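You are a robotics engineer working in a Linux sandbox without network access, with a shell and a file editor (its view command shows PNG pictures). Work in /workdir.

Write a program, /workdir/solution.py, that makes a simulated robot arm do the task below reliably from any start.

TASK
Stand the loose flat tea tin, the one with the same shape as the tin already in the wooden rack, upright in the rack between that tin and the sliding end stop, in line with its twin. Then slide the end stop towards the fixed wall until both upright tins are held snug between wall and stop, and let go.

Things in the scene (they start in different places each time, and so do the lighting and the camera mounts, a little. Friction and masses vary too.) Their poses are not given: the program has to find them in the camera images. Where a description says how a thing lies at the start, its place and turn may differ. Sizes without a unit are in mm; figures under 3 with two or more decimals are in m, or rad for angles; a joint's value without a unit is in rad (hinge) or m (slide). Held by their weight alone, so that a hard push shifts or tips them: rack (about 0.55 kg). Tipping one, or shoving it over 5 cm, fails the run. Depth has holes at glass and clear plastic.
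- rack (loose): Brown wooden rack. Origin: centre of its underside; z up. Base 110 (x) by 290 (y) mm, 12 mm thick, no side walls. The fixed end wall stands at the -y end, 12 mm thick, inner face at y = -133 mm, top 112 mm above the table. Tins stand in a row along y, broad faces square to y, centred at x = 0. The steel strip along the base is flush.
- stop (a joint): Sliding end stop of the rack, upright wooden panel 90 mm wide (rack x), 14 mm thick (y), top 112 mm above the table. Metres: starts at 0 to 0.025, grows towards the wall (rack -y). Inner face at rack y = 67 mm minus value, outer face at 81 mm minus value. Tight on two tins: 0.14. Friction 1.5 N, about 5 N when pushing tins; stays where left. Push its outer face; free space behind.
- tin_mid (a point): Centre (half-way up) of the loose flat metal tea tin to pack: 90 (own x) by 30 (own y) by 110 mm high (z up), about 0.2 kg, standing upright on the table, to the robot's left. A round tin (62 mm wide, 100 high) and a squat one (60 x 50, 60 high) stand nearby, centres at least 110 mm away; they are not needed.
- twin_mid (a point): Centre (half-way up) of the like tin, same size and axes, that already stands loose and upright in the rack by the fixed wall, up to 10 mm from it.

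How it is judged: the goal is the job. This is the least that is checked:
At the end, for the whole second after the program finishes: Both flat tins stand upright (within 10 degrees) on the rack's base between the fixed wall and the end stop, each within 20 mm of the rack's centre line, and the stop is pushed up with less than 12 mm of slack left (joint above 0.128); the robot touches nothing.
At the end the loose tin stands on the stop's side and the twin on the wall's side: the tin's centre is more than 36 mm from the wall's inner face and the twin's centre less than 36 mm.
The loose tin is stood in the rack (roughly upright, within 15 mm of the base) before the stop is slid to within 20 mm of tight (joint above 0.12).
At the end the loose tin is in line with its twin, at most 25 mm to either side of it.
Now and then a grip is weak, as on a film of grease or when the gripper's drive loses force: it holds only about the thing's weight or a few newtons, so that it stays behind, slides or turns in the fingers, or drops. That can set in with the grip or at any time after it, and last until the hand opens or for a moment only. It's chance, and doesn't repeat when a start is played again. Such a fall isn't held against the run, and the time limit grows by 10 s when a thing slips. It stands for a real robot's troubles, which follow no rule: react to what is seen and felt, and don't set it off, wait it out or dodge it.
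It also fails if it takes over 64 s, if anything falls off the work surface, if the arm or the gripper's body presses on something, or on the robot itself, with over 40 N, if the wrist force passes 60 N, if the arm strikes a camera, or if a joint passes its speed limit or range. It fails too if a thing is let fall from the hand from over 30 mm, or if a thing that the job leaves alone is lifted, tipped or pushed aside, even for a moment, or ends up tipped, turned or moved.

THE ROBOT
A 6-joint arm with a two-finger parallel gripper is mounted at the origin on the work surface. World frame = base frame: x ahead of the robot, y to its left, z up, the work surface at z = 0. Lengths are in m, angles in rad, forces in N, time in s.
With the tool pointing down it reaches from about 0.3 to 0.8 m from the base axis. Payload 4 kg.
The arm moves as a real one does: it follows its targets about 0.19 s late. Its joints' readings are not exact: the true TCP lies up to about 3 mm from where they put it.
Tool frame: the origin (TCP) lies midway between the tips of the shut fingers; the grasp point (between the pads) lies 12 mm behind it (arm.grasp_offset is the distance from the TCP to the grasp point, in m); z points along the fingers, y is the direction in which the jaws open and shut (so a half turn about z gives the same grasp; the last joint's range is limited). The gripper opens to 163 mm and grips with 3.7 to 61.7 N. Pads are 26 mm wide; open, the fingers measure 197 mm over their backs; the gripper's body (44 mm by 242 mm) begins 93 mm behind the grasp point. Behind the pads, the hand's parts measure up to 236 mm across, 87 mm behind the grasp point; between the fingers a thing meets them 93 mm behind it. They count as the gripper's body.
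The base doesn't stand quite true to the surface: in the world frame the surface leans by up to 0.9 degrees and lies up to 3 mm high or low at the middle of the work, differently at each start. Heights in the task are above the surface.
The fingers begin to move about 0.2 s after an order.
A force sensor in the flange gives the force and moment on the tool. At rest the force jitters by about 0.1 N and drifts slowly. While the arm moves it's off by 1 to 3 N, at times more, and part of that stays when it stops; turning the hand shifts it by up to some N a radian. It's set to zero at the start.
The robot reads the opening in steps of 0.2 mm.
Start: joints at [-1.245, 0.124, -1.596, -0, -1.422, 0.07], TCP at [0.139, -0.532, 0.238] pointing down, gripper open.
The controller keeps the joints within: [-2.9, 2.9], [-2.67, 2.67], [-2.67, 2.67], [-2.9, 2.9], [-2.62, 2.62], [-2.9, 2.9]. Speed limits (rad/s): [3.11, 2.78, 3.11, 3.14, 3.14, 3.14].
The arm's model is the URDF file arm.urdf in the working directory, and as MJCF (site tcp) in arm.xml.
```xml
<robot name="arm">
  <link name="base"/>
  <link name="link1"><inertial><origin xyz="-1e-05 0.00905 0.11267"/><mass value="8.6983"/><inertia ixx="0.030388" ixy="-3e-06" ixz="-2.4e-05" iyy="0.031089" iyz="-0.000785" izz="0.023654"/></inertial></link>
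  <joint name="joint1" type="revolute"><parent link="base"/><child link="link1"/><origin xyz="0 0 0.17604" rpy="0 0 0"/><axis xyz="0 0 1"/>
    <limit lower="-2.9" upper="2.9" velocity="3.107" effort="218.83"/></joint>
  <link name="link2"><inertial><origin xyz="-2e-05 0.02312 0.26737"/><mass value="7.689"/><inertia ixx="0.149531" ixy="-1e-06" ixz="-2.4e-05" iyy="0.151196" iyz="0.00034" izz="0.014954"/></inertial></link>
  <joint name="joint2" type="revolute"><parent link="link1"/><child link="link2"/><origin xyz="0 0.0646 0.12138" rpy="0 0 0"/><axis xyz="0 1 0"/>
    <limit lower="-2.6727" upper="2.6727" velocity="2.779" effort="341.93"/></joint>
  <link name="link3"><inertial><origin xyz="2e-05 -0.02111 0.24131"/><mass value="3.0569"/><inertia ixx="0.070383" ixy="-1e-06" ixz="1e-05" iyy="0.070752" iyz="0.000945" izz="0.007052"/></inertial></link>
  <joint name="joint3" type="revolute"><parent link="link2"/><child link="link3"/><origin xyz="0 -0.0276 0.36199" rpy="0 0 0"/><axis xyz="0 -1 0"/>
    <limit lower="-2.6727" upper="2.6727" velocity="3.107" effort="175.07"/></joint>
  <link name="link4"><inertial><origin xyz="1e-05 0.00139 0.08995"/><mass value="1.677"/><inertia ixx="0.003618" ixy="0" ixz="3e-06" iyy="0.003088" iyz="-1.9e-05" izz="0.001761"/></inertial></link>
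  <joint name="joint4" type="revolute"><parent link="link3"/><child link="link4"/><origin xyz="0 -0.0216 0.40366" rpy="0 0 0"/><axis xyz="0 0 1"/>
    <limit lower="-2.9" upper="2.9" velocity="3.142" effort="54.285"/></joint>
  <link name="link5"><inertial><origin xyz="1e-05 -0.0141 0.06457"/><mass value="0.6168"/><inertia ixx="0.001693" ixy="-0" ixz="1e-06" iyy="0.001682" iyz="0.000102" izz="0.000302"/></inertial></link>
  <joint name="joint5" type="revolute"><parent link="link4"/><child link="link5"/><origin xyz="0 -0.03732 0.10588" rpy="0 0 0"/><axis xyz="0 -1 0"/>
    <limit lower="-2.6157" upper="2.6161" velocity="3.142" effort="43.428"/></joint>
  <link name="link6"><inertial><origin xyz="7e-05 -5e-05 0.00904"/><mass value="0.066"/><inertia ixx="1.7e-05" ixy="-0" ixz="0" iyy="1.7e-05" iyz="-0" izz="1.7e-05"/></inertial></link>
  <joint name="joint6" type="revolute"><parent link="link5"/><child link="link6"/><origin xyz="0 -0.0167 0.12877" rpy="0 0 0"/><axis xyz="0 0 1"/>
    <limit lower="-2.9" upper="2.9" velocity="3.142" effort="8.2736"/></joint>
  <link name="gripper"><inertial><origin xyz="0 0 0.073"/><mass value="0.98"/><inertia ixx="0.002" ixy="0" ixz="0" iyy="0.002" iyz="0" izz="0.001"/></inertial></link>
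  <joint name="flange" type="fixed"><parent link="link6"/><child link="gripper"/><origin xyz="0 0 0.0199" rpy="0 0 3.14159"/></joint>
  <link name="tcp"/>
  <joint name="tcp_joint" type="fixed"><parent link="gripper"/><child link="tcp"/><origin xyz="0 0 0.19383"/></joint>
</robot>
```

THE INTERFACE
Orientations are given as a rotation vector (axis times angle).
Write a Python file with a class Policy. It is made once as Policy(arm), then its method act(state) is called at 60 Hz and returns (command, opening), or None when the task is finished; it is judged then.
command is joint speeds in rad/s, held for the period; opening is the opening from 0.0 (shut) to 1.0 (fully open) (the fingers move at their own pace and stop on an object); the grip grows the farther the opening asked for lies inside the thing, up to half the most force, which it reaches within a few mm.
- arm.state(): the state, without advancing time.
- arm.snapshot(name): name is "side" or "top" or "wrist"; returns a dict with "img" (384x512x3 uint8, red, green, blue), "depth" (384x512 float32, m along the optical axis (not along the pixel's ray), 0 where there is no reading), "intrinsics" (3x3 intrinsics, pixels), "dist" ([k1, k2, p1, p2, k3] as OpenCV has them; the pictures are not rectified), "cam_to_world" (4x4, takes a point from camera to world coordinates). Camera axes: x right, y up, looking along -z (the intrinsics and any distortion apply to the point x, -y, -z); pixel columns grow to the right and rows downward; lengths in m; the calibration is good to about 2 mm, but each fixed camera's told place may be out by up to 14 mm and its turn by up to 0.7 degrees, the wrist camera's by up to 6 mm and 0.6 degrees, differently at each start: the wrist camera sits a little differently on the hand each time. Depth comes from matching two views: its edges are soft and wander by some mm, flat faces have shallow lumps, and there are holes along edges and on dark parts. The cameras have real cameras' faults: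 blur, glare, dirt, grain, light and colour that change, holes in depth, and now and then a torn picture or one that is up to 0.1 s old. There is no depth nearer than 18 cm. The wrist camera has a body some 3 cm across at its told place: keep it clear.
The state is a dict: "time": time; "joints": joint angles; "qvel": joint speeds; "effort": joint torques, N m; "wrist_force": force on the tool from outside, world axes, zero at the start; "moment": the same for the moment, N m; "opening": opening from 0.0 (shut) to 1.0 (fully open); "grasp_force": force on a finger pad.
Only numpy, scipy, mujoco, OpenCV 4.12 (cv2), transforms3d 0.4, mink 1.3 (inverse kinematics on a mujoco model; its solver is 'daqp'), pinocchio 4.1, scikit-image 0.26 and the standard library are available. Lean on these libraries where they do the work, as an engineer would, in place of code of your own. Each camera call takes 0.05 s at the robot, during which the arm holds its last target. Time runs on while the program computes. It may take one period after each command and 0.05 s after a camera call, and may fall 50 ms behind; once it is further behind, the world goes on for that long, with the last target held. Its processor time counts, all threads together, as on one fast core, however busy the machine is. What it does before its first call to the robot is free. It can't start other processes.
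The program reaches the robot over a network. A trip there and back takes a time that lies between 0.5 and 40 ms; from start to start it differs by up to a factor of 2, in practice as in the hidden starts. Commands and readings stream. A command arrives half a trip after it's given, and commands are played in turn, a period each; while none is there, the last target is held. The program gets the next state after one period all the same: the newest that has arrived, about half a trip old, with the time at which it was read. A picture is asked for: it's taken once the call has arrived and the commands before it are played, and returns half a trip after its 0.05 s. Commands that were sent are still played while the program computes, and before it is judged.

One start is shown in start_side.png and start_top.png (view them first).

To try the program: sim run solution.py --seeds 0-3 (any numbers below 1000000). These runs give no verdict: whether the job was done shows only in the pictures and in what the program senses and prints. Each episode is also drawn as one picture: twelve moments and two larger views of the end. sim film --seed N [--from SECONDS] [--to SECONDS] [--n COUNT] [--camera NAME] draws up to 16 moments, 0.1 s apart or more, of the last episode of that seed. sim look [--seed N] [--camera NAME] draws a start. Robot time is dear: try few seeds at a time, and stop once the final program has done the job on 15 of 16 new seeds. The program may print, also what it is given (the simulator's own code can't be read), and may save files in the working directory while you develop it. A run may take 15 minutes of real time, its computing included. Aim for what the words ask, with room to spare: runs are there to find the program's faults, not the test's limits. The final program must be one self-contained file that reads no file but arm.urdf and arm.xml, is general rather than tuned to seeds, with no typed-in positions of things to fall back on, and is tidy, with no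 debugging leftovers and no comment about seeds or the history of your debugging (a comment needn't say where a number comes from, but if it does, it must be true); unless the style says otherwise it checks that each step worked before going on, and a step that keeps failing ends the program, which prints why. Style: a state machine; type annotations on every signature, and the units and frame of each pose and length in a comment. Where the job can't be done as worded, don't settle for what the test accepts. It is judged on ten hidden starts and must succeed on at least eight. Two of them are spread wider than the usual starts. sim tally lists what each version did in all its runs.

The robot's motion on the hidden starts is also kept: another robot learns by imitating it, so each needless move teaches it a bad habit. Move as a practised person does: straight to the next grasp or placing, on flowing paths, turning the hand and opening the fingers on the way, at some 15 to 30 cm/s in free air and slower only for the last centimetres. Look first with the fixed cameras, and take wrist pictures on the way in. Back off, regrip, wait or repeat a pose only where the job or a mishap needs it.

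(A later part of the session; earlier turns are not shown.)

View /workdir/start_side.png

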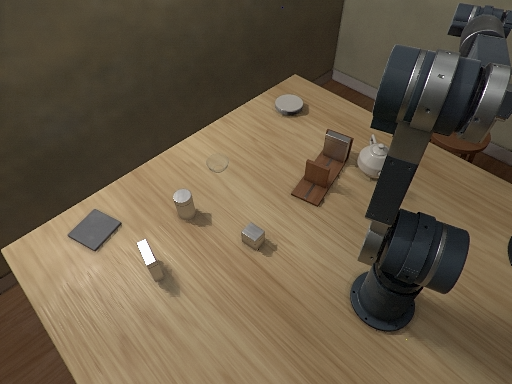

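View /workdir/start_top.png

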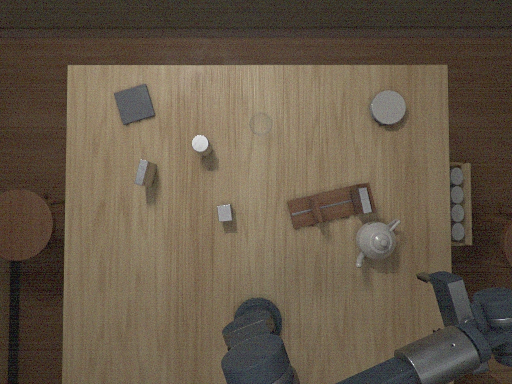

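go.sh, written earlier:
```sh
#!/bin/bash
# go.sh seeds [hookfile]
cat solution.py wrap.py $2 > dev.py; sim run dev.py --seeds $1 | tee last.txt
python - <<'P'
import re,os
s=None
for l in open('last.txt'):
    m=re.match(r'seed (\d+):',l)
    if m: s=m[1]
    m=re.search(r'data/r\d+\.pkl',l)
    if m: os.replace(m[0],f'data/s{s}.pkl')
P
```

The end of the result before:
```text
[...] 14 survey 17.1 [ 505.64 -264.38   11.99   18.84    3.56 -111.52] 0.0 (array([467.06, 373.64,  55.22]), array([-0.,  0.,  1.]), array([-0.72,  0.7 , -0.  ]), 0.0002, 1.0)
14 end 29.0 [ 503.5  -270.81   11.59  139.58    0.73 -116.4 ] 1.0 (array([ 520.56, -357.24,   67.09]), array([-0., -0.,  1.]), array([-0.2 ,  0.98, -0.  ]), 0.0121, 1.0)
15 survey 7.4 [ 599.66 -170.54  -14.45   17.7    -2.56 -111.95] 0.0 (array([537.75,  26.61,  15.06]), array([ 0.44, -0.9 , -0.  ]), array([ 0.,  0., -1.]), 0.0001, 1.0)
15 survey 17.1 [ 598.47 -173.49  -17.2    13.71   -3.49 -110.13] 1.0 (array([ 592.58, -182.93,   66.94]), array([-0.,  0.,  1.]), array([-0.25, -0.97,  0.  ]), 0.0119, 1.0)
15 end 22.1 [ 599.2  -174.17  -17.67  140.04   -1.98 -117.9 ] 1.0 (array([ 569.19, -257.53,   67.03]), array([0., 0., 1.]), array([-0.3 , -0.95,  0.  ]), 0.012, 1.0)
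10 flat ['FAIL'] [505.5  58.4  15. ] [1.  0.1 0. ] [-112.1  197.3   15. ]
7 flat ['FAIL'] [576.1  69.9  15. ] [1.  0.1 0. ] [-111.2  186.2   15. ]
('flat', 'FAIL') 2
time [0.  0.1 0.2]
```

```bash
cd /workdir; (cat h_drop.py; echo "FR=(0.7,0.97)") > h1.py; ./go.sh 16-17 h1.py | grep -v drawn;  (cat h_drop.py; echo "FR=(0.3,0.33)") > h1.py; ./go.sh 12 h1.py | grep -v drawn
cat > h2.py <<'E'
def hook(s,st,r):
    h=s.hook_state
    if s.ph=='carry':
        h.setdefault('t',st['time'])
        if st['time']<h['t']+0.5: return r[0],0.0315/MAX_GAP
    return r
E
./go.sh 20 h2.py | grep -v drawn
cat > h3.py <<'E'
def hook(s,st,r):
    h=s.hook_state
    if s.ph=='carry':
        h.setdefault('t',st['time']); h.setdefault('n',0)
        if st['time']>h['t']+0.9 and h['n']<6: h['n']+=1; return r[0],0.0305/MAX_GAP
    return r
E
./go.sh 21 h3.py | grep -v drawn; python sv.py 16 17 12 20; python plot.py 21 20 17
```

View /workdir/m2.png

View /workdir/m.png

```text
seed 16: ran (32.26 s, 0.11 s of it while the program computed)
  peaks (forces smoothed over 0.04 s; joint_speed as a share of its limit): {'wrist_N': 15.02, 'joint_speed': 0.46}
  printed:
       inject drop at 7.03 f 0.79
      7.6 s: the tin slipped out of the fingers
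       survey tin [ 671. -200.   23.] z [-0.26 -0.96  0.03] y [ 0.17 -0.02  0.99] travel 0.015 plan False [[-1.0, -0.0, -0.0], [0.0, -0.966, -0.259], [0.0, -0.004, -0.003]]
       survey tin [369. 269.  55.] z [-0.  0.  1.] y [-0.69  0.72 -0.  ] travel 0.015 plan True [[-0.0, -1.0, -0.0], [0.0, 0.0, -1.0], [0.0, 0.0, 0.008]]
     30.9 s: both tins stand in the rack; slack at the stop 0.1 mm
    data/r269719061.pkl look@0.0 reach@0.0 grip@4.4 carry@4.8 survey@7.8 reach@9.6 grip@11.7 carry@12.1 release@17.1 survey@17.4 reach@19.5 grip@21.0 carry@21.5 release@25.2 go_behind@25.4 push@27.0 leave@29.6
seed 17: ran (22.42 s, 0.17 s of it while the program computed)
  peaks (forces smoothed over 0.04 s; joint_speed as a share of its limit): {'wrist_N': 12.9, 'joint_speed': 0.44}
  printed:
       inject drop at 5.82 f 0.8
      6.4 s: the tin slipped out of the fingers
       survey tin [ 553. -237.   69.] z [-0.03 -0.3   0.95] y [-0.09 -0.95 -0.3 ] travel 0.006 plan True [[1.0, 0.0, 0.0], [0.0, 0.259, -0.966], [0.0, -0.005, 0.009]]
       survey tin [ 576. -212.   67.] z [ 0. -0.  1.] y [-0.1 -1.  -0. ] travel 0.006 plan True [[1.0, 0.0, 0.0], [0.0, 0.259, -0.966], [0.0, -0.005, 0.009]]
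     21.0 s: both tins stand in the rack; slack at the stop -0.1 mm
    data/r264920224.pkl look@0.0 reach@0.0 grip@3.6 carry@4.0 survey@6.6 reach@8.4 grip@10.5 carry@10.9 release@13.6 survey@13.8 go_behind@15.8 push@17.0 leave@19.7
2 run
seed 12: ran (35.66 s, 0.23 s of it while the program computed)
  peaks (forces smoothed over 0.04 s; joint_speed as a share of its limit): {'wrist_N': 27.34, 'joint_speed': 0.5}
  printed:
       inject drop at 5.58 f 0.31
      6.0 s: the tin has slid about 50 mm in the fingers
      6.1 s: the tin slipped out of the fingers
       survey tin [ 640. -189.   15.] z [ 0.79 -0.61 -0.  ] y [ 0. -0.  1.] travel 0.009 plan False [[-1.0, -0.0, -0.0], [0.0, -0.966, -0.259], [0.0, -0.007, 0.017]]
     11.5 s: the tin slipped out of the fingers
       survey tin [ 639. -189.   15.] z [ 0.78 -0.63  0.  ] y [-0. -0.  1.] travel 0.009 plan False [[-1.0, -0.0, -0.0], [0.0, -0.966, -0.259], [0.0, -0.007, 0.017]]
       survey tin [360. 258.  55.] z [-0.  0.  1.] y [-0.7   0.72 -0.  ] travel 0.009 plan True [[-0.0, -1.0, -0.0], [0.0, 0.0, -1.0], [0.0, 0.0, 0.008]]
     34.3 s: both tins stand in the rack; slack at the stop 0.2 mm
    data/r289545351.pkl look@0.0 reach@0.0 grip@4.0 carry@4.4 survey@6.3 reach@8.8 grip@10.6 carry@11.0 survey@11.7 reach@13.2 grip@15.0 carry@15.4 release@20.9 survey@21.1 reach@23.1 grip@24.8 carry@25.2 release@28.4 go_behind@28.7 push@30.3 leave@33.0
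1 run
seed 20: ran (19.33 s)
  peaks (forces smoothed over 0.04 s; joint_speed as a share of its limit): {'wrist_N': 22.19, 'joint_speed': 0.4}
  printed:
      5.3 s: the tin slipped out of the fingers
       survey tin [505. 228.  55.] z [0. 0. 1.] y [-0.4  -0.92  0.  ] travel 0.009 plan True [[0.0, 1.0, 0.0], [0.0, 0.0, -1.0], [0.0, 0.0, 0.008]]
     17.9 s: both tins stand in the rack; slack at the stop 0.3 mm
    data/r300925443.pkl look@0.0 reach@0.0 grip@4.1 carry@4.5 survey@5.5 reach@6.6 grip@8.1 carry@8.5 release@12.1 go_behind@12.4 push@14.0 leave@16.7
1 run
seed 21: ran (16.52 s, 0.07 s of it while the program computed)
  peaks (forces smoothed over 0.04 s; joint_speed as a share of its limit): {'wrist_N': 10.94, 'joint_speed': 0.24}
  printed:
      7.2 s: the tin has slid about 36 mm in the fingers
     15.1 s: both tins stand in the rack; slack at the stop -0.2 mm
    data/r310333811.pkl look@0.0 reach@0.0 grip@4.4 carry@4.8 release@9.4 go_behind@9.7 push@11.3 leave@13.8
1 run
16 survey 9.6 [ 600.08 -148.58   -7.14   15.07   -1.78 -113.43] 0.9904761904761905 (array([ 671.38, -199.9 ,   23.42]), array([-0.26, -0.96,  0.03]), array([ 0.17, -0.02,  0.99]), -0.0002, 1.0)
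16 survey 19.5 [ 600.08 -148.58   -7.14   15.07   -1.78 -113.43] 0.0 (array([368.95, 269.43,  55.12]), array([-0.,  0.,  1.]), array([-0.69,  0.72, -0.  ]), 0.0001, 1.0)
16 end 30.9 [ 598.8  -149.05   -6.3   140.08   -2.41 -118.1 ] 1.0 (array([ 584.73, -236.68,   67.15]), array([-0.,  0.,  1.]), array([-0.1 , -0.99,  0.  ]), 0.0121, 1.0)
17 survey 8.4 [ 580.51 -170.31   -5.36    5.78   -2.48 -114.27] 1.0 (array([ 552.82, -236.64,   68.98]), array([-0.03, -0.3 ,  0.95]), array([-0.09, -0.95, -0.3 ]), 0.012, 1.0)
17 survey 15.8 [ 581.8  -170.46   -5.12    6.     -2.17 -114.59] 1.0 (array([ 576.32, -212.05,   67.06]), array([ 0., -0.,  1.]), array([-0.1, -1. , -0. ]), 0.0121, 1.0)
17 end 21.0 [ 581.09 -172.06   -5.67  139.67    0.2  -118.21] 1.0 (array([ 571.99, -259.73,   67.12]), array([0., 0., 1.]), array([-0.1, -1. ,  0. ]), 0.0121, 1.0)
12 survey 7.5 [ 435.   -100.94  -10.84    7.7    -1.84 -111.55] 1.0 None
12 survey 8.8 [ 436.32  -99.6   -11.18    9.02   -1.49 -111.81] 1.0 (array([ 640.  , -189.15,   15.13]), array([ 0.79, -0.61, -0.  ]), array([ 0., -0.,  1.]), 0.0001, 1.0)
12 survey 13.2 [ 436.32  -99.6   -11.18    9.02   -1.49 -111.81] 0.0 (array([ 639.29, -188.92,   15.19]), array([ 0.78, -0.63,  0.  ]), array([-0., -0.,  1.]), 0.0002, 1.0)
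12 survey 23.1 [ 436.32  -99.6   -11.18    9.02   -1.49 -111.81] 0.0 (array([360.  , 257.58,  55.07]), array([-0.,  0.,  1.]), array([-0.7 ,  0.72, -0.  ]), 0.0001, 1.0)
12 end 34.3 [ 436.5  -104.45  -11.35  139.88   -1.21 -118.3 ] 1.0 (array([ 414.5 , -190.18,   67.15]), array([ 0., -0.,  1.]), array([-0.19, -0.98, -0.  ]), 0.0121, 1.0)
20 survey 6.6 [ 589.61 -236.73    0.67    8.96   -3.33 -115.01] 0.0 (array([504.87, 228.42,  55.3 ]), array([0., 0., 1.]), array([-0.4 , -0.92,  0.  ]), 0.0003, 1.0)
20 end 17.9 [ 583.43 -241.33    0.41  139.91   -2.53 -118.61] 1.0 (array([ 580.86, -329.75,   67.24]), array([-0., -0.,  1.]), array([ 0., -1., -0.]), 0.0122, 1.0)
21 slow ticks [(0.0, 100), (7.2, 23), (10.2, 15), (15.1, 28)] median ms 0.0
20 slow ticks [(0.0, 72), (6.6, 79), (10.7, 19), (13.1, 21), (17.9, 27)] median ms 0.0
17 slow ticks [(0.0, 72), (5.6, 27), (8.4, 134), (15.8, 99), (21.0, 25)] median ms 0.0
```

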